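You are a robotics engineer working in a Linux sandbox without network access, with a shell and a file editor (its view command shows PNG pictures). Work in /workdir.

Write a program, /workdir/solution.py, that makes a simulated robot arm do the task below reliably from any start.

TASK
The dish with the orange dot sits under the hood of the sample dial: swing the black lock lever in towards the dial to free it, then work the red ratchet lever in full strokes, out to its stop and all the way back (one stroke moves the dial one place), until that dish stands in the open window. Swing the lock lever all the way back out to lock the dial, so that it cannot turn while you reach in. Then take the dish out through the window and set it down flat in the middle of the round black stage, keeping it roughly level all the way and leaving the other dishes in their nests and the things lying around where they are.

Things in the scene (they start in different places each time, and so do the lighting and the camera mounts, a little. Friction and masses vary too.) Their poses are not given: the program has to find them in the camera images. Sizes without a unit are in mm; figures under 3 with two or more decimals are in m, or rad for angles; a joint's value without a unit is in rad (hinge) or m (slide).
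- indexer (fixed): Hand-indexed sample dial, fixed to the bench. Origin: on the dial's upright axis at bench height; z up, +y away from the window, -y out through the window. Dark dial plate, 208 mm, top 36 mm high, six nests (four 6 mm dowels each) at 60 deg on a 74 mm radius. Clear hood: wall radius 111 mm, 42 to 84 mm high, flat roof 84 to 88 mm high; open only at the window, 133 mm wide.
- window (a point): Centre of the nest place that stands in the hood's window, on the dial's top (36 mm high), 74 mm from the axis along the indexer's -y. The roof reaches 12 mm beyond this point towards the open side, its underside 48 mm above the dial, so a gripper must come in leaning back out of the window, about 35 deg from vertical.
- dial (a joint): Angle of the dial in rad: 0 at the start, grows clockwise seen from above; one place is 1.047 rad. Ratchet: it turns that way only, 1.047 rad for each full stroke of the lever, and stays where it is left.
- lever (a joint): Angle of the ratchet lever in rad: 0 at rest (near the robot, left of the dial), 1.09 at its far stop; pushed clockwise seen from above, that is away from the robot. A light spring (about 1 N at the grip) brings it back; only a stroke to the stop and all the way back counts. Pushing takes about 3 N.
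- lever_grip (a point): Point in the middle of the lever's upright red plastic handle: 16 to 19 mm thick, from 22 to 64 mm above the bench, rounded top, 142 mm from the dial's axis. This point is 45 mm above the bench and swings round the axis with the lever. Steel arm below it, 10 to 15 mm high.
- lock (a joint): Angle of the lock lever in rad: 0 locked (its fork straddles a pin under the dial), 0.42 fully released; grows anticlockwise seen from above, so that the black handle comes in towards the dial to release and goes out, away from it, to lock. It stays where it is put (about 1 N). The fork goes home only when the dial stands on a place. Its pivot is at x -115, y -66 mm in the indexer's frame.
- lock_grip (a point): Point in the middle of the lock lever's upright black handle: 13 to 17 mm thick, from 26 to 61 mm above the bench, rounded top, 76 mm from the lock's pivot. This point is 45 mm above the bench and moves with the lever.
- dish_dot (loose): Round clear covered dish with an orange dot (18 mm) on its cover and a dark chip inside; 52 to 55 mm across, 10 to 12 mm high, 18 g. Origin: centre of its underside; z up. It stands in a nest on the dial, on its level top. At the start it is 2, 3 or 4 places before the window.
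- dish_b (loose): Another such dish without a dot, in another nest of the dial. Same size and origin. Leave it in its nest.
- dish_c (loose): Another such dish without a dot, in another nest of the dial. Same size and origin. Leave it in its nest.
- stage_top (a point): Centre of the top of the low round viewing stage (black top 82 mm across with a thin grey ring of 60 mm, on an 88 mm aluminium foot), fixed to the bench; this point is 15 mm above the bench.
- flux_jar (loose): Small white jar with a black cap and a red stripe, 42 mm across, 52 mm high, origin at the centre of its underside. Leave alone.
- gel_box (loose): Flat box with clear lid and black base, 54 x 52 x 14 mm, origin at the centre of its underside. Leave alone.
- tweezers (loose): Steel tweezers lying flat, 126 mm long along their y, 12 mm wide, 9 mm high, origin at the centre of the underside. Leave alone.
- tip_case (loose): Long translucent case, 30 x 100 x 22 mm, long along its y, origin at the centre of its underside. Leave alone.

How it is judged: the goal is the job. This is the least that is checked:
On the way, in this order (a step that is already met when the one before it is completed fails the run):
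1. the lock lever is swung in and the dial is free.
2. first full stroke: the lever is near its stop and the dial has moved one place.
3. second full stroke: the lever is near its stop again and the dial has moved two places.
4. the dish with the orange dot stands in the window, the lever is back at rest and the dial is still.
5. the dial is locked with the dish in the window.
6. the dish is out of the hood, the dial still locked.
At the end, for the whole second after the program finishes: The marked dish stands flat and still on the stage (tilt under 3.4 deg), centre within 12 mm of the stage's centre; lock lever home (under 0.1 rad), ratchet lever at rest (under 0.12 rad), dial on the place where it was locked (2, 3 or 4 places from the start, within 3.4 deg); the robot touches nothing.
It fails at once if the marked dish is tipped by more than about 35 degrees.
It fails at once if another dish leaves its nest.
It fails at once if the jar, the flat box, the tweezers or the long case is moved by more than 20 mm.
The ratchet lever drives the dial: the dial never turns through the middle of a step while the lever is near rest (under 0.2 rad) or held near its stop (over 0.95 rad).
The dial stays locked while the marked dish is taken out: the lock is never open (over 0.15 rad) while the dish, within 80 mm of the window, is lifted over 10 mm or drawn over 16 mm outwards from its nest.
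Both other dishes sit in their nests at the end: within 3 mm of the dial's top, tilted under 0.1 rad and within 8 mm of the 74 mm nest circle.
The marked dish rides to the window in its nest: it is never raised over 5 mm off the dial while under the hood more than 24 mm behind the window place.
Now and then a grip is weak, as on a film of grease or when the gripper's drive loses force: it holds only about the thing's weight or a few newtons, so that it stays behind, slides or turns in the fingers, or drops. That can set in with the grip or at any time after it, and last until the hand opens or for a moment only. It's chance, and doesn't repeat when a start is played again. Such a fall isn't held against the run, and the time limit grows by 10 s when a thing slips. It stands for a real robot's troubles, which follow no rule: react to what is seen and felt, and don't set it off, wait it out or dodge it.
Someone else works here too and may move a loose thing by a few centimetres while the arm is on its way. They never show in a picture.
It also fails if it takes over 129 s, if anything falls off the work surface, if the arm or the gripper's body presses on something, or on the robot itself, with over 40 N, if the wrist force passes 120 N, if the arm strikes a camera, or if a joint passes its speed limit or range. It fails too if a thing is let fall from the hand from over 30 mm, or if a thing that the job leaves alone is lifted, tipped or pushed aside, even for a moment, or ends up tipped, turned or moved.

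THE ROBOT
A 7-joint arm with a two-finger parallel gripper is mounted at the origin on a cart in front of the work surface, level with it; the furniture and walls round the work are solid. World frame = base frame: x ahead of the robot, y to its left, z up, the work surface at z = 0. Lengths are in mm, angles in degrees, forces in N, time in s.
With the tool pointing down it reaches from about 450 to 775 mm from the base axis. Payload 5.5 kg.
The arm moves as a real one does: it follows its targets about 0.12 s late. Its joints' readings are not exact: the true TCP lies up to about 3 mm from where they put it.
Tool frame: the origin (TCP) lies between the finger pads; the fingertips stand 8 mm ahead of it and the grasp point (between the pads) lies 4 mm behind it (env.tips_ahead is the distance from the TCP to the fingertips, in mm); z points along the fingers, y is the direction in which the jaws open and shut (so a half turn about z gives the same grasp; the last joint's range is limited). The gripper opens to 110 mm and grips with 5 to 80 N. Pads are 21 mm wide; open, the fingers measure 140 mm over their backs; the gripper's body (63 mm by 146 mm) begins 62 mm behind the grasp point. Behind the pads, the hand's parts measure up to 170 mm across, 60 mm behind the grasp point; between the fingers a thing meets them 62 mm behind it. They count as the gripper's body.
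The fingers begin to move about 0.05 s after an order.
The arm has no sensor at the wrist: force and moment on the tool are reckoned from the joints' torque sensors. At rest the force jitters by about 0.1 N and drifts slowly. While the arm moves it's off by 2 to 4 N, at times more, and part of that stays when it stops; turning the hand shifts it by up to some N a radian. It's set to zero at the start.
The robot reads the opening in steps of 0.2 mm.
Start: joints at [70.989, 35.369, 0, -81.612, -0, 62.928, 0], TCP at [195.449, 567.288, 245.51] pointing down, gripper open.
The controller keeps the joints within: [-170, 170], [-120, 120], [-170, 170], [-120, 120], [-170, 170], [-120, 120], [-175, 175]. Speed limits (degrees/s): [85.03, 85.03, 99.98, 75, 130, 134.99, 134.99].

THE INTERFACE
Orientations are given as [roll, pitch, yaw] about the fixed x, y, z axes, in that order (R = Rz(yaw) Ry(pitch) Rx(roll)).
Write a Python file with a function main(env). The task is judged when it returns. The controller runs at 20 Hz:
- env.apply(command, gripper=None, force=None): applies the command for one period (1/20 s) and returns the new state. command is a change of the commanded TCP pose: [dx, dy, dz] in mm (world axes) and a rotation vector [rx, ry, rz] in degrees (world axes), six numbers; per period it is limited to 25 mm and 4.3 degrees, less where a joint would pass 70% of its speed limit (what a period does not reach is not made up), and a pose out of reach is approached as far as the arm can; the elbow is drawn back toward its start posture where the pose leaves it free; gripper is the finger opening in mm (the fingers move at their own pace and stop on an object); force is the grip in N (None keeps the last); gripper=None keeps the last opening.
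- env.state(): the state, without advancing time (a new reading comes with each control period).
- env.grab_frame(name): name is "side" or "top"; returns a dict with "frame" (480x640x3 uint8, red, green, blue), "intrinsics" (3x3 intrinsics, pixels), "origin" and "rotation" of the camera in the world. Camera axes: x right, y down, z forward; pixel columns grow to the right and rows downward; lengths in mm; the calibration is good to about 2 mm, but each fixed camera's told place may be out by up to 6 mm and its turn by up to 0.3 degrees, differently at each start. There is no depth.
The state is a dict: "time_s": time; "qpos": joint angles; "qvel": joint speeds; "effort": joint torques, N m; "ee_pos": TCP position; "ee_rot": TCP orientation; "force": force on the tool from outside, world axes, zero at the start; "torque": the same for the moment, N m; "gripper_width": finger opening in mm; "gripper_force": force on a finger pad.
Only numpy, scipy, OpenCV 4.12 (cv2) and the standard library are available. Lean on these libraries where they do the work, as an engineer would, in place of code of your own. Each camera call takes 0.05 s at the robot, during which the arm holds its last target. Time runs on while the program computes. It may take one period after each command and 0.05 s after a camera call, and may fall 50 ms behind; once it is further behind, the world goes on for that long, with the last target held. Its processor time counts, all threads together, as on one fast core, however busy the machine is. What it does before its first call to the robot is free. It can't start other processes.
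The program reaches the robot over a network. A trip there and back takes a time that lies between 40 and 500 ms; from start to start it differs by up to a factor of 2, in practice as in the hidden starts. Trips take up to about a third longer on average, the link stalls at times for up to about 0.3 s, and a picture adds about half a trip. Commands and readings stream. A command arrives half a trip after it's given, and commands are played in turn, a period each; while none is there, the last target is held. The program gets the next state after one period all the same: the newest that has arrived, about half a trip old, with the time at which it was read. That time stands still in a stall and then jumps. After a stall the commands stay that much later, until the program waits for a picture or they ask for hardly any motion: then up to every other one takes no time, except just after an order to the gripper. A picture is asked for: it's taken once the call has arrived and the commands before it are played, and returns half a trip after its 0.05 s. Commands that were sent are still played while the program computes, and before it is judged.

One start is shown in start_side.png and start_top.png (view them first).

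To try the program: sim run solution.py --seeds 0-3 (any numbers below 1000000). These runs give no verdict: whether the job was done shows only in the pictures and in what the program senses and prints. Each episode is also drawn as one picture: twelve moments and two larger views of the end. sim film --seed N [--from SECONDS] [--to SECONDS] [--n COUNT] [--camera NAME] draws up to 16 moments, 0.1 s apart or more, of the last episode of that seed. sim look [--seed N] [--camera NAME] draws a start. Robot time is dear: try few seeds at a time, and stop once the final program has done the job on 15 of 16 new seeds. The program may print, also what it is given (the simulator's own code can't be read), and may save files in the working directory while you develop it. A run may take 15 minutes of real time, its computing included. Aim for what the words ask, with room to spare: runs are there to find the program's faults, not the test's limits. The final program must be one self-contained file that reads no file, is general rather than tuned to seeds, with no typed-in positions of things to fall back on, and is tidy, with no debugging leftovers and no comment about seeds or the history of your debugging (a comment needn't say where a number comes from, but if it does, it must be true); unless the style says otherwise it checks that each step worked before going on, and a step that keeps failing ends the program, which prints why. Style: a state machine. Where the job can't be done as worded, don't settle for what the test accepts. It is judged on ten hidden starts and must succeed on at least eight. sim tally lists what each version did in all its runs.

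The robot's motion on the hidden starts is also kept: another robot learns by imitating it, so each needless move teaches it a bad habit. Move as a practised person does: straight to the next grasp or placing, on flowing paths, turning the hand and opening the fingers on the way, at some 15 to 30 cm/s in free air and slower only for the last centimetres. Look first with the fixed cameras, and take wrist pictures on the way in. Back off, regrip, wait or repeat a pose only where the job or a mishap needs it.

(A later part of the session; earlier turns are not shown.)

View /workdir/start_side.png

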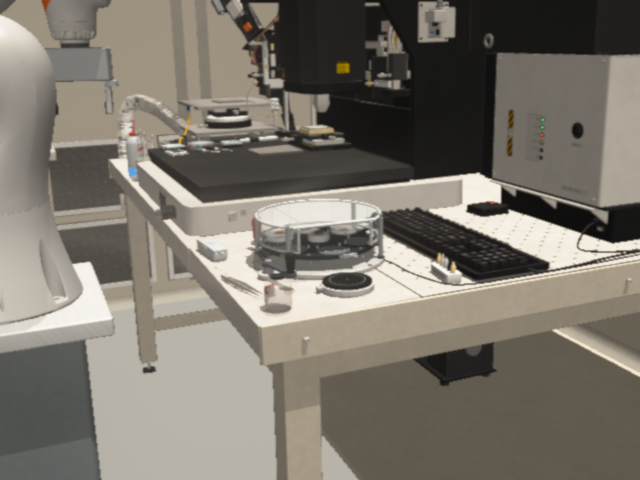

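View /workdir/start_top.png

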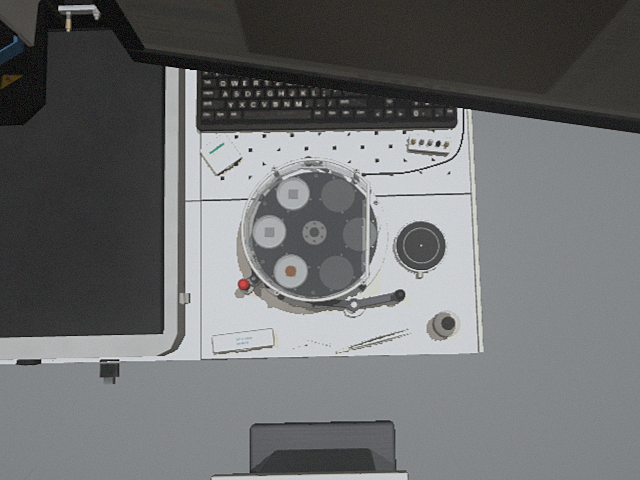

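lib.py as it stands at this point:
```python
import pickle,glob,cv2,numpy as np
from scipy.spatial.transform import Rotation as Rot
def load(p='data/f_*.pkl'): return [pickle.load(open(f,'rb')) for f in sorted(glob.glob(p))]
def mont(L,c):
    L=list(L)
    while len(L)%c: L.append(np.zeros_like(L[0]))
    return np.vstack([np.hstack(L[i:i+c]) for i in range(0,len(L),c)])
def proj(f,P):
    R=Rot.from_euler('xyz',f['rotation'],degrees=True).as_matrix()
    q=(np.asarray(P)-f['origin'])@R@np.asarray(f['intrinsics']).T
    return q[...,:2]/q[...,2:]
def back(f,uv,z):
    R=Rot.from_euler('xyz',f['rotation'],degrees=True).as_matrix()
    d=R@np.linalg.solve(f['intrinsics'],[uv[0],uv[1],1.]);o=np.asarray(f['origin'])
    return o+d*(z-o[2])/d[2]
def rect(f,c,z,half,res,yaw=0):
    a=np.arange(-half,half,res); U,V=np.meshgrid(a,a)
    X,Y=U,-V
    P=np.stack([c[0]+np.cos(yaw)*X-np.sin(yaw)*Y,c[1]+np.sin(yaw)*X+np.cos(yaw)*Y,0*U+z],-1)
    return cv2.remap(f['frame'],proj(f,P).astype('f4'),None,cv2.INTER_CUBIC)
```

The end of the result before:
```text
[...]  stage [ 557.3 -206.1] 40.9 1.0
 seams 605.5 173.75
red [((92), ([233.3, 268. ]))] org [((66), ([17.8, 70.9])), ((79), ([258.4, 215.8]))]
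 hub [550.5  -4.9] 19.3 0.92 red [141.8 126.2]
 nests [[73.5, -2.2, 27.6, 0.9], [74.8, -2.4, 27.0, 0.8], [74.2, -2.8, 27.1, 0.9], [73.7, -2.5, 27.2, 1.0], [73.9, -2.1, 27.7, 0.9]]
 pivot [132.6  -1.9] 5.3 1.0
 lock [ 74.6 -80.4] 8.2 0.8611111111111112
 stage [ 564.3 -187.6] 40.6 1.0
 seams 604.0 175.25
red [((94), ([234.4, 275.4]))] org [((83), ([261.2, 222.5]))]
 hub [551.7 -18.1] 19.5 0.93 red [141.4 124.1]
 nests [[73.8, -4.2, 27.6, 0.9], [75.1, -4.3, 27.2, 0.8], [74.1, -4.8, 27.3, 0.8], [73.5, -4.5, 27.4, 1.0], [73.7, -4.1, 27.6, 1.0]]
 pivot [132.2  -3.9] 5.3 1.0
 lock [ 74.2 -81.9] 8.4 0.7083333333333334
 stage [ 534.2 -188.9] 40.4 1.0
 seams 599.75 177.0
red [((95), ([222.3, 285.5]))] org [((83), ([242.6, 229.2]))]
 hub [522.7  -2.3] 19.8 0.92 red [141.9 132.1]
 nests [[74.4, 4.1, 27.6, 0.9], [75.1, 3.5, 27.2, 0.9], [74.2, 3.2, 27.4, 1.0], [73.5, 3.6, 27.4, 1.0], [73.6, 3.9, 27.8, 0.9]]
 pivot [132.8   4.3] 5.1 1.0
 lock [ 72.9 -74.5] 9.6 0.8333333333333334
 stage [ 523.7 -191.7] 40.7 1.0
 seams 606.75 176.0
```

```bash
cd /workdir; cat > exp1.py <<'E'
import numpy as np, pickle, cv2
from scipy.spatial.transform import Rotation as Rot, Slerp
U=lambda a:np.array([np.cos(np.radians(a)),np.sin(np.radians(a)),0])
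def hand(j,t=0): return Rot.from_euler('z',j,degrees=True)*Rot.from_euler('x',t,degrees=True)*Rot.from_euler('xyz',[180,0,-90],degrees=True)
def main(env):
    s=env.state(); S=dict(p=s['ee_pos'].copy(),R=Rot.from_euler('xyz',s['ee_rot'],degrees=True),s=s); L=[];F=[]
    def step(p,R,g=None,f=None,tag=''):
        s=env.apply(np.r_[p-S['p'],(R*S['R'].inv()).as_rotvec(degrees=True)],g,f); S.update(p=np.array(p,float),R=R,s=s); L.append((tag,S['p'],s)); return s
    def go(p,R,T,g=None,f=None,tag='go'):
        p0=S['p'];sl=Slerp([0,1],Rot.concatenate([S['R'],R]));n=int(T*20)
        for i in range(1,n+1):
            u=.5-.5*np.cos(np.pi*i/n); step(p0+u*(p-p0),sl(u),g,f,tag)
    def wait(T,g=None,f=None,tag='wait'): go(S['p'],S['R'],T,g,f,tag)
    def pic(): F.append((env.grab_frame('top'),env.grab_frame('side'),env.state()))
    c=np.array([550.5,-4.9,0]);yaw=-2;Z=np.array([0,0,1.])
    pv=c+132.6*U(209.85+yaw); a=-78+yaw
    go(np.array([440,150,180.]),hand(0),3,45,10); go(pv+76*U(a)+110*Z,hand(a+90),2); go(pv+76*U(a)+48*Z,hand(a+90),1); wait(.5)
    wait(1.2,0,10,'close')
    f0=S['s']['force']
    for d in np.arange(0,32,.4):
        s=step(pv+76*U(a+d)+48*Z,hand(a+d+90),tag='lock %.1f'%d)
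        if np.linalg.norm(s['force']-f0)>14: break
    wait(.8); wait(.8,45,tag='open'); go(S['p']+65*Z,S['R'],.8)
    a=128+yaw
    go(c+142*U(a)+113*Z,hand(a-90),1.8);go(c+142*U(a)+48*Z,hand(a-90),1);wait(.5);wait(1.2,0,10,'close');pic()
    f0=S['s']['force']
    for d in np.r_[np.arange(0,56,1.),np.arange(56,68,.2)]:
        s=step(c+142*U(a-d)+48*Z,hand(a-d-90),tag='lev %.1f'%d)
        if d>57 and abs((s['force']-f0)@U(a-d-90))>18: break
    wait(.8);pic()
    for d in np.r_[np.arange(d,5,-1.5),np.arange(5,-5,-.2)]:
        s=step(c+142*U(a-d)+48*Z,hand(a-d-90),tag='back %.1f'%d)
        if d<5 and abs((s['force']-f0)@U(a-d-90))>14: break
    wait(.8); wait(.8,45,tag='open'); go(S['p']+70*Z,S['R'],.8)
    go(c+150*U(yaw-90)+120*Z,hand(yaw,50),3,72);go(c+150*U(yaw-90)+60*Z,hand(yaw,50),1);wait(.6);pic()
    go(np.array([400,-500,200.]),hand(-23),3,72);go(np.array([300,-640,200.]),hand(-23),2,72);wait(.5);pic()
    go(S['p'],hand(-113),2);wait(.5);pic()
    pickle.dump((L,F),open('data/e1.pkl','wb'))
E
sim run exp1.py --seeds 5; cat > sh.py <<'E'
from lib import *
np.set_printoptions(precision=1,suppress=True,linewidth=200)
L,F=pickle.load(open('data/e1.pkl','rb'))
for i,(t,p,s) in enumerate(L):
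    if (t!='go' and i%2==0) or i%20==0: print(i,t,round(s['time_s'],2),p,s['ee_pos']-p,'F',s['force'],round(s['gripper_width'],1),round(s['gripper_force'],1),s['qpos'].round() if i%20==0 else '')
cv2.imwrite('a.png',mont([x['frame'][...,::-1] for f in F for x in f[:2]],2))
E
python3 sh.py
```

View /workdir/a.png

```text
seed 5: ran (47.98 s)
  peaks (forces smoothed over 0.04 s; joint_speed as a share of its limit): {'wrist_N': 41.52, 'joint_speed': 0.49}
seed 5 drawn, picture: /workdir/pics/film_9_5.png
1 run
0 go 0.0 [195.6 567.  245.5] [-0.2  0.3  0. ] F [0. 0. 0.] 110.6 0.0 [ 71.  35.   0. -82.   0.  63.  -0.]
20 go 0.9 [262.2 453.4 227.6] [-41.1  70.3  11. ] F [ 0.  -0.8 -0.9] 45.0 0.0 [ 67.  32.   0. -88.   0.  60.  -6.]
40 go 1.9 [384.3 245.  194.9] [-50.1  86.2  13.5] F [-0.4 -0.5  1.1] 45.0 0.0 [  46.   23.   -1. -107.    1.   49.  -38.]
60 go 2.91 [440.  149.6 179.9] [-10.2  18.    2.9] F [ 0.6 -0.5 -0.2] 45.0 0.0 [  24.   25.   -3. -110.    2.   45.  -69.]
80 go 3.91 [443.5  -7.3 142.3] [-1.9 94.9 22.8] F [ 0.6 -0.9 -0.3] 45.0 0.0 [  14.   26.   -3. -112.    2.   42.  -83.]
100 go 4.88 [ 446.5 -141.7  109.6] [-0.6 34.   8.6] F [-1.7 -1.2 -0.4] 45.0 0.0 [ -12.   32.   -2. -112.    2.   36. -114.]
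120 wait 5.89 [ 446.5 -141.7   48. ] [ 0.  -0.  24.5] F [ 0.1 -0.9  0.5] 45.0 0.0 [ -16.   38.   -2. -110.    2.   31. -119.]
122 wait 6.01 [ 446.5 -141.7   48. ] [ 0.  -0.  14.3] F [-0.5 -0.2  0.3] 45.0 0.0 
124 wait 6.1 [ 446.5 -141.7   48. ] [ 0.  -0.   7.8] F [-0.7 -1.7 -0. ] 45.0 0.0 
126 wait 6.21 [ 446.5 -141.7   48. ] [-0.1  0.   2.5] F [-0.9 -1.5 -0.2] 45.0 0.0 
128 wait 6.31 [ 446.5 -141.7   48. ] [-0.1  0.   0.5] F [-0.2 -1.6 -0.4] 45.0 0.0 
130 close 6.41 [ 446.5 -141.7   48. ] [-0.   0.   0.1] F [-0.4 -1.4  0.3] 45.0 0.0 
132 close 6.51 [ 446.5 -141.7   48. ] [-0. -0.  0.] F [-0.3 -1.2  0.3] 45.0 0.0 
134 close 6.59 [ 446.5 -141.7   48. ] [0. 0. 0.] F [-0.3 -1.   0.5] 45.0 0.0 
136 close 6.71 [ 446.5 -141.7   48. ] [0. 0. 0.] F [-0.  -1.2  0.4] 45.0 0.0 
138 close 6.81 [ 446.5 -141.7   48. ] [ 0. -0.  0.] F [-0.2 -1.2  0.6] 25.2 0.0 
140 close 6.91 [ 446.5 -141.7   48. ] [1.1 0.2 0.2] F [12.5  2.6 -7.2] 16.0 10.0 [ -17.   41.   -1. -110.    2.   28. -119.]
142 close 7.01 [ 446.5 -141.7   48. ] [1.1 0.2 0.2] F [12.6  3.9 -7.4] 16.0 10.0 
144 close 7.11 [ 446.5 -141.7   48. ] [1.1 0.2 0.2] F [12.7  3.9 -7.4] 16.0 10.0 
146 close 7.19 [ 446.5 -141.7   48. ] [1.1 0.2 0.2] F [12.9  3.8 -7.2] 16.0 10.0 
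148 close 7.31 [ 446.5 -141.7   48. ] [1.1 0.2 0.2] F [12.6  3.6 -7.4] 16.0 10.0 
150 close 7.39 [ 446.5 -141.7   48. ] [1.1 0.2 0.2] F [12.7  3.8 -7.7] 16.0 10.0 
152 close 7.49 [ 446.5 -141.7   48. ] [1.1 0.2 0.2] F [12.8  3.9 -7.5] 16.0 10.0 
154 lock 0.0 7.61 [ 446.5 -141.7   48. ] [1.1 0.2 0.2] F [12.7  3.8 -7.3] 16.0 10.0 
156 lock 0.8 7.69 [ 447.5 -141.5   48. ] [0.1 0.  0.2] F [12.5  3.8 -7.5] 16.0 10.0 
158 lock 1.6 7.81 [ 448.5 -141.3   48. ] [-1.  -0.2  0.2] F [12.6  3.8 -7.2] 16.0 10.0 
160 lock 2.4 7.91 [ 449.6 -141.1   48. ] [-2.  -0.4  0.2] F [12.5  3.6 -7.4] 16.0 10.0 [ -17.   41.   -1. -110.    1.   28. -119.]
162 lock 3.2 8.01 [ 450.6 -140.8   48. ] [-3.  -0.6  0.2] F [10.9  3.1 -6.6] 16.0 10.0 
164 lock 4.0 8.1 [ 451.6 -140.6   48. ] [-3.7 -0.8  0.1] F [ 4.7  1.3 -3.2] 16.0 10.0 
166 lock 4.8 8.2 [ 452.7 -140.3   48. ] [-4.3 -1.   0. ] F [-1.4 -1.1  0.8] 16.0 10.0 
168 wait 8.3 [ 452.7 -140.3   48. ] [-3.4 -0.8  0. ] F [-0.6 -1.5  0.5] 16.0 10.0 
170 wait 8.4 [ 452.7 -140.3   48. ] [-2.3 -0.6  0. ] F [ 0.6 -1.9  0.6] 16.0 10.0 
172 wait 8.5 [ 452.7 -140.3   48. ] [-1.3 -0.4  0. ] F [ 0.5 -1.9  1. ] 16.0 10.0 
174 wait 8.6 [ 452.7 -140.3   48. ] [-0.3 -0.2  0. ] F [ 0.3 -2.   1. ] 16.0 10.0 
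176 wait 8.7 [ 452.7 -140.3   48. ] [ 0.  -0.1  0. ] F [ 0.4 -2.4  1.4] 16.0 10.0 
178 wait 8.8 [ 452.7 -140.3   48. ] [ 0.1 -0.1  0. ] F [ 0.1 -2.7  1.3] 16.0 10.0 
180 wait 8.88 [ 452.7 -140.3   48. ] [ 0.1 -0.1  0. ] F [ 0.1 -3.   1.4] 16.0 10.0 [ -17.   42.    0. -109.   -0.   29. -122.]
182 wait 9.01 [ 452.7 -140.3   48. ] [ 0.1 -0.1  0. ] F [ 0.1 -3.   1.1] 16.0 10.0 
184 open 9.11 [ 452.7 -140.3   48. ] [ 0.1 -0.1  0. ] F [ 0.3 -2.6  1.1] 16.0 10.0 
186 open 9.21 [ 452.7 -140.3   48. ] [ 0.1 -0.1  0. ] F [ 0.4 -2.6  1.4] 16.0 10.0 
188 open 9.31 [ 452.7 -140.3   48. ] [ 0.1 -0.1  0. ] F [ 0.1 -2.5  1.4] 16.0 10.0 
190 open 9.41 [ 452.7 -140.3   48. ] [ 0.1 -0.   0. ] F [-0.3 -1.6  0.6] 20.8 0.0 
192 open 9.5 [ 452.7 -140.3   48. ] [0. 0. 0.] F [-0.4 -1.8  0.5] 40.7 0.0 
194 open 9.57 [ 452.7 -140.3   48. ] [ 0. -0.  0.] F [-0.3 -1.5  0.8] 44.0 0.0 
196 open 9.71 [ 452.7 -140.3   48. ] [-0.  0. -0.] F [-0.3 -1.5  0.7] 45.0 0.0 
198 open 9.8 [ 452.7 -140.3   48. ] [-0.  0. -0.] F [-0.3 -1.6  0.7] 45.0 0.0 
200 go 9.9 [ 452.7 -140.3   50.5] [ 0.   0.  -2.5] F [-0.4 -1.4  0.8] 45.0 0.0 [ -17.   42.    0. -109.   -0.   29. -122.]
220 go 10.89 [ 453.6 -123.6  113. ] [ -0.8 -16.8  -5.5] F [-0.4 -2.5  0.9] 45.0 0.0 [ -17.   35.    0. -109.   -0.   36. -122.]
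240 go 11.88 [464.5  65.3 113. ] [ -5.  -90.9   0. ] F [-0.5 -3.3 -0.4] 45.0 0.0 [  -5.   33.    3. -112.   -2.   36. -116.]
260 go 12.91 [467.  110.   80.5] [ 0.  -0.1 31. ] F [-1.3 -2.6  1. ] 45.0 0.0 [  10.   35.    5. -108.   -4.   37. -109.]
272 wait 13.51 [467. 110.  48.] [ 0.   0.  15.6] F [-1.6 -2.6 -0.7] 45.0 0.0 
274 wait 13.57 [467. 110.  48.] [ 0.   0.  10.4] F [-1.2 -2.  -0.2] 45.0 0.0 
276 wait 13.71 [467. 110.  48.] [-0.1 -0.   3. ] F [-1.1 -2.3 -0.6] 45.0 0.0 
278 wait 13.79 [467. 110.  48.] [-0.1 -0.   0.8] F [-0.3 -2.5 -0.7] 45.0 0.0 
280 wait 13.91 [467. 110.  48.] [-0.  -0.   0.1] F [-0.  -2.7  0.3] 45.0 0.0 [  11.   42.    3. -108.   -4.   30. -109.]
282 close 14.01 [467. 110.  48.] [-0. -0.  0.] F [-0.  -2.7  0.6] 45.0 0.0 
284 close 14.09 [467. 110.  48.] [ 0. -0.  0.] F [-0.1 -3.   0.5] 45.0 0.0 
286 close 14.2 [467. 110.  48.] [ 0. -0.  0.] F [-0.1 -2.8  0.5] 45.0 0.0 
288 close 14.28 [467. 110.  48.] [ 0. -0.  0.] F [-0.1 -2.8  0.3] 44.5 0.0 
290 close 14.41 [467. 110.  48.] [0.3 0.3 0.1] F [ 4.5  2.4 -3.7] 18.1 10.0 
292 close 14.5 [467. 110.  48.] [0.4 0.3 0.1] F [ 4.1  2.1 -3.7] 18.1 10.0 
294 close 14.61 [467. 110.  48.] [0.4 0.3 0.1] F [ 4.2  2.2 -3.8] 18.1 10.0 
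296 close 14.69 [467. 110.  48.] [0.4 0.3 0.1] F [ 4.3  2.  -3.9] 18.1 10.0 
298 close 14.81 [467. 110.  48.] [0.4 0.3 0.1] F [ 4.   2.  -3.8] 18.1 10.0 
300 close 14.91 [467. 110.  48.] [0.4 0.3 0.1] F [ 4.1  2.3 -3.5] 18.1 10.0 [  11.   42.    2. -108.   -3.   30. -110.]
302 close 15.01 [467. 110.  48.] [0.4 0.3 0.1] F [ 4.   2.2 -3.6] 18.1 10.0 
304 close 15.1 [467. 110.  48.] [0.4 0.3 0.1] F [ 3.9  2.1 -3.7] 18.1 10.0 
306 lev 1.0 16.2 [469.1 111.4  48. ] [-1.6 -1.1  0.1] F [ 3.7  2.4 -3.8] 18.1 10.0 
308 lev 3.0 16.31 [473.2 114.2  48. ] [-5.7 -3.9  0.1] F [ 3.8  2.4 -3.7] 18.1 10.0 
310 lev 5.0 16.41 [477.4 116.8  48. ] [-10.   -6.5   0.1] F [ 3.6  2.5 -3.6] 18.1 10.0 
312 lev 7.0 16.51 [481.7 119.3  48. ] [-14.2  -8.9   0.1] F [ 2.7  1.6 -3. ] 18.1 10.0 
314 lev 9.0 16.6 [486.  121.6  48. ] [-16.8 -10.   -0. ] F [-1.8 -0.1  1.1] 18.1 10.0 
316 lev 11.0 16.71 [490.5 123.8  48. ] [-17.7  -9.7  -0. ] F [-3.5 -0.3  1.6] 18.1 10.0 
318 lev 13.0 16.81 [495.  125.8  48. ] [-18.4  -9.2  -0. ] F [-6.4 -1.9  4. ] 18.1 10.0 
320 lev 15.0 16.9 [499.6 127.7  48. ] [-19.3  -8.8  -0. ] F [-10.   -3.4   5.4] 18.1 10.0 [  14.   43.    0. -106.   -1.   31. -105.]
322 lev 17.0 17.01 [504.3 129.4  48. ] [-20.4  -8.7  -0.3] F [-19.7 -11.8  13. ] 21.1 10.0 
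324 lev 19.0 17.11 [509.  130.9  48. ] [-20.9  -8.4  -0.3] F [-17.8 -15.7  11.4] 29.8 10.0 
326 lev 21.0 17.21 [513.7 132.3  48. ] [-21.4  -8.2  -0.3] F [-14.5 -19.    7.5] 38.5 10.0 
328 lev 23.0 17.31 [518.6 133.5  48. ] [-21.7  -7.8  -0.4] F [-15.1 -21.1   3.1] 47.7 10.0 
330 lev 25.0 17.41 [523.4 134.5  48. ] [-22.   -7.1  -0.5] F [-15.3 -21.9   0.6] 57.1 10.0 
332 lev 27.0 17.49 [528.3 135.4  48. ] [-23.1  -6.6  -0.5] F [-16.3 -20.7  -0.9] 65.1 10.0 
334 lev 29.0 17.57 [533.2 136.   48. ] [-24.1  -6.1  -0.6] F [-16.  -20.8  -0.6] 73.1 10.0 
336 lev 31.0 17.7 [538.1 136.6  48. ] [-23.1  -5.   -0.6] F [-17.4 -20.   -0.7] 84.9 10.0 
338 lev 33.0 17.81 [543.1 136.9  48. ] [-22.9  -4.1  -0.6] F [-18.5 -19.3  -1.2] 95.1 10.0 
340 lev 35.0 17.9 [548.  137.1  48. ] [-23.4  -3.4  -0.6] F [-17.3 -19.3  -1. ] 103.6 10.0 [ 17.  47.  -4. -97.   5.  36. -89.]
342 lev 37.0 18.01 [553.  137.1  48. ] [-23.5  -2.6  -0.8] F [-29.3 -23.5  -0.3] 110.6 16.2 
344 lev 39.0 18.1 [557.9 136.9  48. ] [-24.1  -1.5  -0.9] F [ 0.7  0.5 -1.4] 92.4 0.9 
346 lev 41.0 18.21 [562.9 136.6  48. ] [-21.4   0.2  -0. ] F [-1.8 -1.5  1.3] 18.1 10.1 
348 lev 43.0 18.31 [567.8 136.   48. ] [-21.5   1.1  -0. ] F [-1.5  1.6  0.4] 18.1 10.0 
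350 lev 45.0 18.4 [572.7 135.4  48. ] [-21.8   1.9  -0. ] F [-2.4  1.3  0.5] 18.1 10.0 
352 lev 47.0 18.51 [577.6 134.5  48. ] [-21.3   2.7  -0. ] F [-2.   1.5  0.6] 18.1 10.0 
354 lev 49.0 18.61 [582.4 133.5  48. ] [-21.2   3.5  -0. ] F [-1.9  2.7  0.8] 18.1 10.0 
356 lev 51.0 18.71 [587.3 132.3  48. ] [-21.1   4.2  -0. ] F [-0.9  3.7  0.6] 18.1 10.0 
358 lev 53.0 18.79 [592.  130.9  48. ] [-21.7   5.1   0. ] F [-0.8  2.6  0.1] 18.1 10.0 
360 lev 55.0 18.88 [596.7 129.4  48. ] [-22.3   6.1   0. ] F [-0.6  4.   0.6] 18.1 10.0 [ 18.  51.  -7. -88.   8.  41. -73.]
362 lev 56.2 19.01 [599.5 128.4  48. ] [-18.6   5.9   0. ] F [-1.1  5.1  0.6] 18.1 10.0 
364 lev 56.6 19.1 [600.5 128.   48. ] [-15.1   5.2   0. ] F [ 0.1  5.7 -0.3] 18.1 10.0 
366 lev 57.0 19.21 [601.4 127.7  48. ] [-10.8   4.2   0.1] F [-0.3  7.8  0.9] 18.1 10.0 
368 lev 57.4 19.31 [602.3 127.3  48. ] [-7.   3.2  0.1] F [1.8 6.5 0.7] 18.1 10.0 
370 lev 57.8 19.41 [603.2 126.9  48. ] [-4.5  2.4  0.1] F [3.  6.9 0.7] 18.1 10.0 
372 lev 58.2 19.51 [604.2 126.6  48. ] [-4.   2.3  0.1] F [2.7 6.8 0.2] 18.1 10.0 
374 lev 58.6 19.6 [605.1 126.2  48. ] [-4.   2.3  0.1] F [3.2 7.2 0.6] 18.1 10.0 
376 lev 59.0 19.7 [606.  125.8  48. ] [-3.9  2.4  0.1] F [3.5 7.8 0.9] 18.1 10.0 
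378 lev 59.4 19.77 [606.9 125.4  48. ] [-4.1  2.5  0.1] F [3.9 8.2 1.4] 18.1 10.0 
380 lev 59.8 19.91 [607.8 125.   48. ] [-3.8  2.4  0.1] F [2.7 7.7 0.5] 18.1 10.0 [ 16.  54.  -7. -82.   8.  45. -61.]
382 lev 60.2 20.01 [608.7 124.6  48. ] [-3.8  2.4  0.1] F [ 2.8  7.3 -0.1] 18.1 10.0 
384 lev 60.6 20.1 [609.6 124.2  48. ] [-3.8  2.5  0.1] F [ 2.4  8.4 -0.4] 18.1 10.0 
386 lev 61.0 20.2 [610.5 123.8  48. ] [-3.8  2.6  0.1] F [2.5 9.  0.5] 18.1 10.0 
388 lev 61.4 20.27 [611.4 123.4  48. ] [-4.   2.7  0.1] F [2.5 8.5 0.2] 18.1 10.0 
390 lev 61.8 20.41 [612.3 122.9  48. ] [-3.7  2.6  0.1] F [ 2.1  8.4 -0.2] 18.1 10.0 
392 lev 62.2 20.51 [613.2 122.5  48. ] [-3.7  2.6  0.1] F [ 3.2  8.7 -0.4] 18.1 10.0 
394 lev 62.6 20.61 [614.1 122.1  48. ] [-3.6  2.7  0.1] F [ 3.8  8.6 -0. ] 18.1 10.0 
396 lev 63.0 20.71 [615.  121.6  48. ] [-3.6  2.7  0.1] F [3.1 7.8 0.3] 18.1 10.0 
398 lev 63.4 20.8 [615.8 121.2  48. ] [-3.7  2.8  0.1] F [2.8 8.5 0.4] 18.1 10.0 
400 lev 63.8 20.9 [616.7 120.7  48. ] [-3.7  2.8  0.1] F [3.  8.5 0.4] 18.1 10.0 [ 15.  54.  -6. -80.   6.  45. -57.]
402 lev 64.2 21.01 [617.6 120.2  48. ] [-3.6  2.8  0.1] F [3.2 8.3 0.4] 18.1 10.0 
404 lev 64.6 21.1 [618.5 119.8  48. ] [-3.6  2.9  0.1] F [4.2 8.8 0.3] 18.1 10.0 
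406 lev 65.0 21.19 [619.3 119.3  48. ] [-3.7  2.9  0.1] F [4.2 8.1 0.3] 18.1 10.0 
408 lev 65.4 21.28 [620.2 118.8  48. ] [-3.8  3.   0.1] F [3.8 9.2 1.7] 18.1 10.0 
410 lev 65.8 21.41 [621.1 118.3  48. ] [-3.7  3.1  0.1] F [ 0.1 11.9  3.4] 18.1 10.0 
412 lev 66.2 21.49 [621.9 117.8  48. ] [-4.   3.3  0.1] F [-1.7 12.8  4.7] 18.1 10.0 
414 lev 66.6 21.59 [622.8 117.3  48. ] [-4.2  3.4  0.1] F [-4.6 13.4  5.3] 18.1 10.0 
416 lev 67.0 21.69 [623.6 116.8  48. ] [-4.4  3.5  0. ] F [-6.8 14.8  6.8] 18.1 10.0 
418 lev 67.4 21.81 [624.5 116.3  48. ] [-4.4  3.6  0. ] F [-10.6  16.4   7.8] 18.4 10.0 
420 wait 21.91 [624.5 116.3  48. ] [-3.7  3.2 -0. ] F [-12.5  17.1   8.8] 18.9 10.0 [ 14.  55.  -5. -79.   5.  46. -53.]
422 wait 22.01 [624.5 116.3  48. ] [-2.9  2.7 -0. ] F [-11.9  15.7   8.9] 20.8 10.0 
424 wait 22.11 [624.5 116.3  48. ] [-2.1  2.1 -0. ] F [-12.9  15.4   9.4] 22.7 10.0 
426 wait 22.19 [624.5 116.3  48. ] [-1.4  1.7 -0. ] F [-12.6  15.    9. ] 24.4 10.0 
428 wait 22.31 [624.5 116.3  48. ] [-1.   1.4 -0. ] F [-12.6  15.7   9.1] 25.4 10.0 
430 wait 22.41 [624.5 116.3  48. ] [-1.   1.4 -0. ] F [-12.8  15.5   9.4] 25.4 10.0 
432 wait 22.51 [624.5 116.3  48. ] [-1.   1.4 -0. ] F [-12.7  15.5   9.2] 25.4 10.0 
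434 wait 22.61 [624.5 116.3  48. ] [-1.   1.4 -0. ] F [-12.7  15.9   9.2] 25.4 10.0 
436 back 65.9 23.71 [621.3 118.2  48. ] [ 2.2 -0.6 -0. ] F [-13.   15.1   9.8] 25.4 10.0 
438 back 62.9 23.81 [614.7 121.7  48. ] [ 8.7 -4.1 -0. ] F [-13.1  14.8   9.6] 25.4 10.0 
440 back 59.9 23.9 [608.  124.9  48. ] [15.4 -7.3 -0. ] F [-13.1  14.9   9.6] 25.4 10.0 [ 13.  55.  -3. -78.   4.  47. -50.]
442 back 56.9 24.03 [601.2 127.8  48. ] [ 22.2 -10.   -0. ] F [-11.7  14.8   9.1] 25.2 10.0 
444 back 53.9 24.13 [594.1 130.2  48. ] [ 26.  -10.4  -0. ] F [-10.   15.2   7.9] 18.1 10.9 
446 back 50.9 24.23 [587.  132.3  48. ] [ 28.1 -10.    0. ] F [ 3.9  6.5 -2.3] 18.1 10.0 
448 back 47.9 24.33 [579.8 134.   48. ] [29.2 -8.9  0. ] F [ 2.6  7.8 -1.7] 18.1 10.0 
450 back 44.9 24.43 [572.5 135.4  48. ] [29.8 -7.5  0. ] F [ 2.3  7.  -0.7] 18.1 10.0 
452 back 41.9 24.53 [565.1 136.3  48. ] [30.1 -6.   0. ] F [ 1.8  5.2 -2.4] 18.1 10.0 
454 back 38.9 24.61 [557.7 136.9  48. ] [32.2 -5.  -0. ] F [ 1.4  4.3 -1.6] 18.1 10.0 
456 back 35.9 24.73 [550.3 137.1  48. ] [30.6 -3.  -0. ] F [ 0.5  3.1 -0.9] 18.1 10.0 
458 back 32.9 24.82 [542.8 136.9  48. ] [31.3 -1.5 -0. ] F [ 1.3  1.9 -1.6] 18.1 10.0 
460 back 29.9 24.92 [535.4 136.3  48. ] [32.1 -0.1 -0. ] F [-0.4  2.3 -1.8] 18.1 10.0 [ 12.  50.   3. -89.  -3.  41. -67.]
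462 back 26.9 25.02 [528.  135.3  48. ] [31.8  1.5 -0.1] F [ 0.1  1.2 -0.5] 18.1 10.0 
464 back 23.9 25.13 [520.7 133.9  48. ] [31.1  3.1 -0.1] F [-0.6 -1.7 -0.3] 18.1 10.0 
466 back 20.9 25.23 [513.5 132.2  48. ] [30.9  4.6 -0.1] F [-0.7 -2.6 -2. ] 18.1 10.0 
468 back 17.9 25.33 [506.4 130.1  48. ] [30.6  6.2 -0.1] F [-1.  -2.5 -2.4] 18.1 10.0 
470 back 14.9 25.43 [499.4 127.6  48. ] [30.9  7.8 -0.1] F [ 0.1 -4.6 -2. ] 18.1 10.0 
472 back 11.9 25.52 [492.5 124.7  48. ] [30.4  9.3 -0.1] F [-0.4 -5.8 -2.7] 18.1 10.0 
474 back 8.9 25.62 [485.8 121.5  48. ] [30.3 10.9 -0.1] F [ 0.6 -6.8 -3. ] 18.1 10.0 
476 back 5.9 25.71 [479.3 118.   48. ] [31.1 12.8 -0.1] F [ 2.2 -7.9 -4.6] 18.1 10.0 
478 back 4.8 25.82 [476.9 116.6  48. ] [25.8 11.6 -0.1] F [  2.1 -10.3  -5.8] 18.1 10.0 
480 back 4.4 25.93 [476.1 116.   48. ] [18.7  8.8 -0.1] F [  3.9 -10.8  -5.6] 18.1 10.0 [   8.   45.    8. -103.  -10.   33.  -91.]
482 back 4.0 26.03 [475.3 115.5  48. ] [12.8  6.2 -0.1] F [  4.7 -11.7  -7.1] 18.1 10.0 
484 back 3.6 26.12 [474.4 115.   48. ] [ 7.8  3.7 -0.1] F [  5.9 -13.9  -7.1] 18.1 10.0 
486 back 3.2 26.22 [473.6 114.5  48. ] [ 4.9  2.  -0.1] F [  5.2 -13.   -6.9] 18.1 10.0 
488 back 2.8 26.32 [472.7 113.9  48. ] [ 4.2  1.7 -0.1] F [  5.3 -12.4  -6.5] 18.1 10.0 
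490 back 2.4 26.41 [471.9 113.4  48. ] [ 4.2  1.8 -0. ] F [  6.8 -12.3  -5.4] 18.1 10.0 
492 back 2.0 26.52 [471.1 112.8  48. ] [ 4.   1.7 -0. ] F [  6.9 -11.8  -5.7] 18.1 10.0 
494 back 1.6 26.63 [470.3 112.3  48. ] [ 3.9  1.7 -0. ] F [  6.1 -11.8  -5.4] 18.1 10.0 
496 back 1.2 26.73 [469.5 111.7  48. ] [ 4.   1.7 -0. ] F [  6.  -12.5  -5.1] 18.1 10.0 
498 back 0.8 26.82 [468.6 111.1  48. ] [ 4.   1.8 -0. ] F [  5.5 -12.4  -4.9] 18.1 10.0 
500 back 0.4 26.93 [467.8 110.6  48. ] [ 4.   1.8 -0. ] F [  6.1 -11.3  -5.5] 18.1 10.0 [   7.   43.    8. -107.  -11.   31. -102.]
502 back -0.0 27.03 [467. 110.  48.] [ 3.9  1.8 -0. ] F [  6.9 -12.6  -5.9] 18.1 10.0 
504 back -0.4 27.12 [466.2 109.4  48. ] [ 4.   1.8 -0. ] F [  7.7 -12.7  -5.6] 18.1 10.0 
506 back -0.8 27.22 [465.4 108.8  48. ] [ 4.   1.9 -0. ] F [  7.1 -12.2  -6. ] 18.1 10.0 
508 back -1.2 27.32 [464.6 108.2  48. ] [4.1 2.  0. ] F [  8.7 -10.3  -7.1] 18.1 10.0 
510 back -1.6 27.43 [463.9 107.6  48. ] [4.2 2.2 0.1] F [10.8 -8.1 -8.2] 18.1 10.0 
512 back -2.0 27.53 [463.1 107.   48. ] [4.4 2.4 0.1] F [12.7 -5.8 -9.1] 18.1 10.0 
514 back -2.4 27.6 [462.3 106.4  48. ] [4.7 2.6 0.1] F [14.1 -4.9 -9.5] 18.1 10.0 
516 back -2.8 27.73 [461.5 105.8  48. ] [4.7 2.7 0.2] F [ 16.4  -2.7 -10.4] 18.1 10.0 
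518 back -3.2 27.82 [460.8 105.1  48. ] [5.  3.  0.3] F [ 17.5  -0.5 -11. ] 18.1 10.0 
520 back -3.6 27.93 [460.  104.5  48. ] [5.  3.1 0.3] F [ 19.4   2.2 -11.7] 18.4 10.0 [   7.   42.    7. -109.  -10.   29. -107.]
522 back -4.0 28.03 [459.2 103.9  48. ] [5.2 3.2 0.3] F [ 20.9   2.5 -10.9] 18.9 10.0 
524 back -4.4 28.13 [458.5 103.2  48. ] [5.2 3.2 0.4] F [ 20.9   2.1 -10.9] 20.8 10.0 
526 back -4.8 28.23 [457.7 102.6  48. ] [5.3 3.3 0.4] F [ 21.8   1.8 -10.5] 22.5 10.0 
528 wait 28.32 [457.7 102.6  48. ] [4.6 2.7 0.4] F [ 22.2   2.  -10.6] 24.4 10.0 
530 wait 28.43 [457.7 102.6  48. ] [3.8 2.  0.4] F [21.9  1.7 -7.9] 26.4 10.0 
532 wait 28.52 [457.7 102.6  48. ] [3.1 1.4 0.4] F [21.9  1.5 -6.8] 28.1 10.0 
534 wait 28.62 [457.7 102.6  48. ] [2.4 0.8 0.4] F [21.5  2.1 -6.9] 30.0 10.0 
536 wait 28.73 [457.7 102.6  48. ] [2.1 0.6 0.5] F [21.6  2.3 -6.5] 30.7 10.0 
538 wait 28.83 [457.7 102.6  48. ] [2.1 0.5 0.5] F [21.8  2.1 -7.1] 30.7 10.0 
540 wait 28.93 [457.7 102.6  48. ] [2.1 0.5 0.5] F [21.5  2.2 -6.4] 30.7 10.0 [   7.   42.    7. -110.   -9.   29. -110.]
542 wait 29.03 [457.7 102.6  48. ] [2.1 0.5 0.5] F [21.6  2.1 -6.4] 30.7 10.0 
544 open 29.13 [457.7 102.6  48. ] [2.1 0.5 0.5] F [21.7  2.1 -6.6] 30.7 10.0 
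546 open 29.22 [457.7 102.6  48. ] [2.1 0.5 0.5] F [21.7  2.2 -6.6] 30.7 10.0 
548 open 29.32 [457.7 102.6  48. ] [2.1 0.5 0.5] F [21.6  2.2 -6.5] 30.7 10.0 
550 open 29.43 [457.7 102.6  48. ] [2.  0.5 0.5] F [12.7  2.2  2.3] 33.9 6.4 
552 open 29.53 [457.7 102.6  48. ] [0.6 0.1 0.2] F [ 2.1 -1.9  1.3] 43.8 1.5 
554 open 29.63 [457.7 102.6  48. ] [0.3 0.1 0.1] F [ 1.  -2.2  1.4] 44.8 1.1 
556 open 29.72 [457.7 102.6  48. ] [0.3 0.1 0.1] F [ 0.9 -2.1  1.6] 45.0 1.0 
558 open 29.83 [457.7 102.6  48. ] [0.3 0.1 0.1] F [ 0.6 -2.4  1.5] 45.0 1.0 
560 go 29.93 [457.7 102.6  50.7] [ 0.3  0.1 -2.6] F [ 0.8 -2.6  1.6] 45.0 1.0 [   8.   42.    6. -110.   -8.   29. -112.]
580 go 30.93 [459.9  96.3 118. ] [-2.   6.3 -6. ] F [-0.4 -3.1 -0.7] 45.0 0.0 [   8.   34.    6. -110.   -5.   36. -114.]
600 go 31.93 [492.4   0.7 118.8] [-18.1  53.   -0.5] F [-1.7 -1.9  0.7] 72.1 0.0 [  -7.   35.   10. -107.    6.   41. -126.]
620 go 32.92 [ 534.  -121.8  119.7] [-16.3  48.4  -0.4] F [ 0.3 -4.8 -0.7] 72.1 0.0 [ -33.   49.   14.  -90.   23.   61. -139.]
640 go 33.93 [ 545.3 -154.8  107.6] [-0.5  1.5 12.3] F [ 0.8 -6.1  0. ] 72.1 0.0 [ -43.   60.   15.  -75.   29.   76. -135.]
656 wait 34.73 [ 545.3 -154.8   60. ] [ 0. -0. 20.] F [-0.6 -5.9 -0.3] 72.1 0.0 
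658 wait 34.82 [ 545.3 -154.8   60. ] [-0.   0.  13.2] F [-0.3 -6.4  0.9] 72.1 0.0 
660 wait 34.92 [ 545.3 -154.8   60. ] [-0.   0.   6.1] F [ 0.9 -6.5  0.2] 72.1 0.0 [ -44.   66.   16.  -73.   27.   73. -137.]
662 wait 35.02 [ 545.3 -154.8   60. ] [-0.   0.   1.9] F [-0.5 -6.1 -0.5] 72.1 0.0 
664 wait 35.13 [ 545.3 -154.8   60. ] [-0.   0.   0.3] F [-0.5 -5.9 -0. ] 72.1 0.0 
666 wait 35.23 [ 545.3 -154.8   60. ] [-0.  0.  0.] F [-0.5 -6.3  0.1] 72.1 0.0 
680 go 37.01 [ 526.6 -199.1   78. ] [ 15.2  36.4 -14.8] F [ 0.1 -5.4 -1.9] 72.1 0.0 [ -45.   66.   17.  -73.   26.   72. -136.]
700 go 38.0 [ 457.5 -363.3  144.6] [ 46.8 111.1 -45.2] F [ 0.2 -3.2 -0.8] 72.1 0.0 [ -47.   57.   11.  -77.   21.   70. -132.]
720 go 39.01 [ 403.6 -491.6  196.6] [ 28.   66.3 -27. ] F [ 0.1 -1.5  1. ] 72.1 0.0 [ -49.   45.    0.  -77.    9.   65. -124.]
740 go 40.01 [ 372.7 -538.2  200. ] [26.8 37.5 -0. ] F [ 1.  -0.1  0.6] 72.1 0.0 [ -49.   43.   -4.  -75.    3.   62. -120.]
760 go 40.98 [ 305.4 -632.4  200. ] [40.6 56.7  0. ] F [ 2.9 -1.2  0.5] 72.1 0.0 [ -57.   47.   -3.  -68.    2.   65. -127.]
768 wait 41.38 [ 300. -640.  200.] [18.1 25.3  0. ] F [ 0.8 -1.2  0.8] 72.1 0.0 
770 wait 41.5 [ 300. -640.  200.] [11.2 15.7 -0. ] F [ 1.5 -0.5 -0.1] 72.1 0.0 
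772 wait 41.58 [ 300. -640.  200.] [ 7.8 10.9 -0. ] F [ 1.2 -0.1 -0.7] 72.1 0.0 
774 wait 41.7 [ 300. -640.  200.] [ 3.5  4.9 -0. ] F [ 0.6 -0.8 -0. ] 72.1 0.0 
776 wait 41.81 [ 300. -640.  200.] [ 1.1  1.6 -0. ] F [ 1.1 -1.1  0.8] 72.1 0.0 
780 go 43.2 [ 300. -640.  200.] [ 0. -0.  0.] F [ 0.4 -0.2  0.5] 72.1 0.0 [ -64.   52.   -2.  -58.    1.   69. -133.]
800 go 44.2 [ 300. -640.  200.] [-0.  0. -0.] F [ 3.2 -1.7  0.8] 72.1 0.0 [ -62.   52.   -6.  -58.    5.   69. -107.]
818 wait 45.12 [ 300. -640.  200.] [ 0.  0. -0.] F [ 4.1 -1.   1.1] 72.1 0.0 
820 wait 45.22 [ 300. -640.  200.] [-0. -0.  0.] F [ 4.6 -1.6  0.5] 72.1 0.0 [-58.  53. -14. -58.  11.  70. -51.]
822 wait 45.32 [ 300. -640.  200.] [ 0. -0. -0.] F [ 4.3 -1.6 -0.7] 72.1 0.0 
824 wait 45.4 [ 300. -640.  200.] [ 0.  0. -0.] F [ 4.1 -2.4 -0.5] 72.1 0.0 
826 wait 45.52 [ 300. -640.  200.] [ 0.  0. -0.] F [ 3.8 -2.4 -0.3] 72.1 0.0
```

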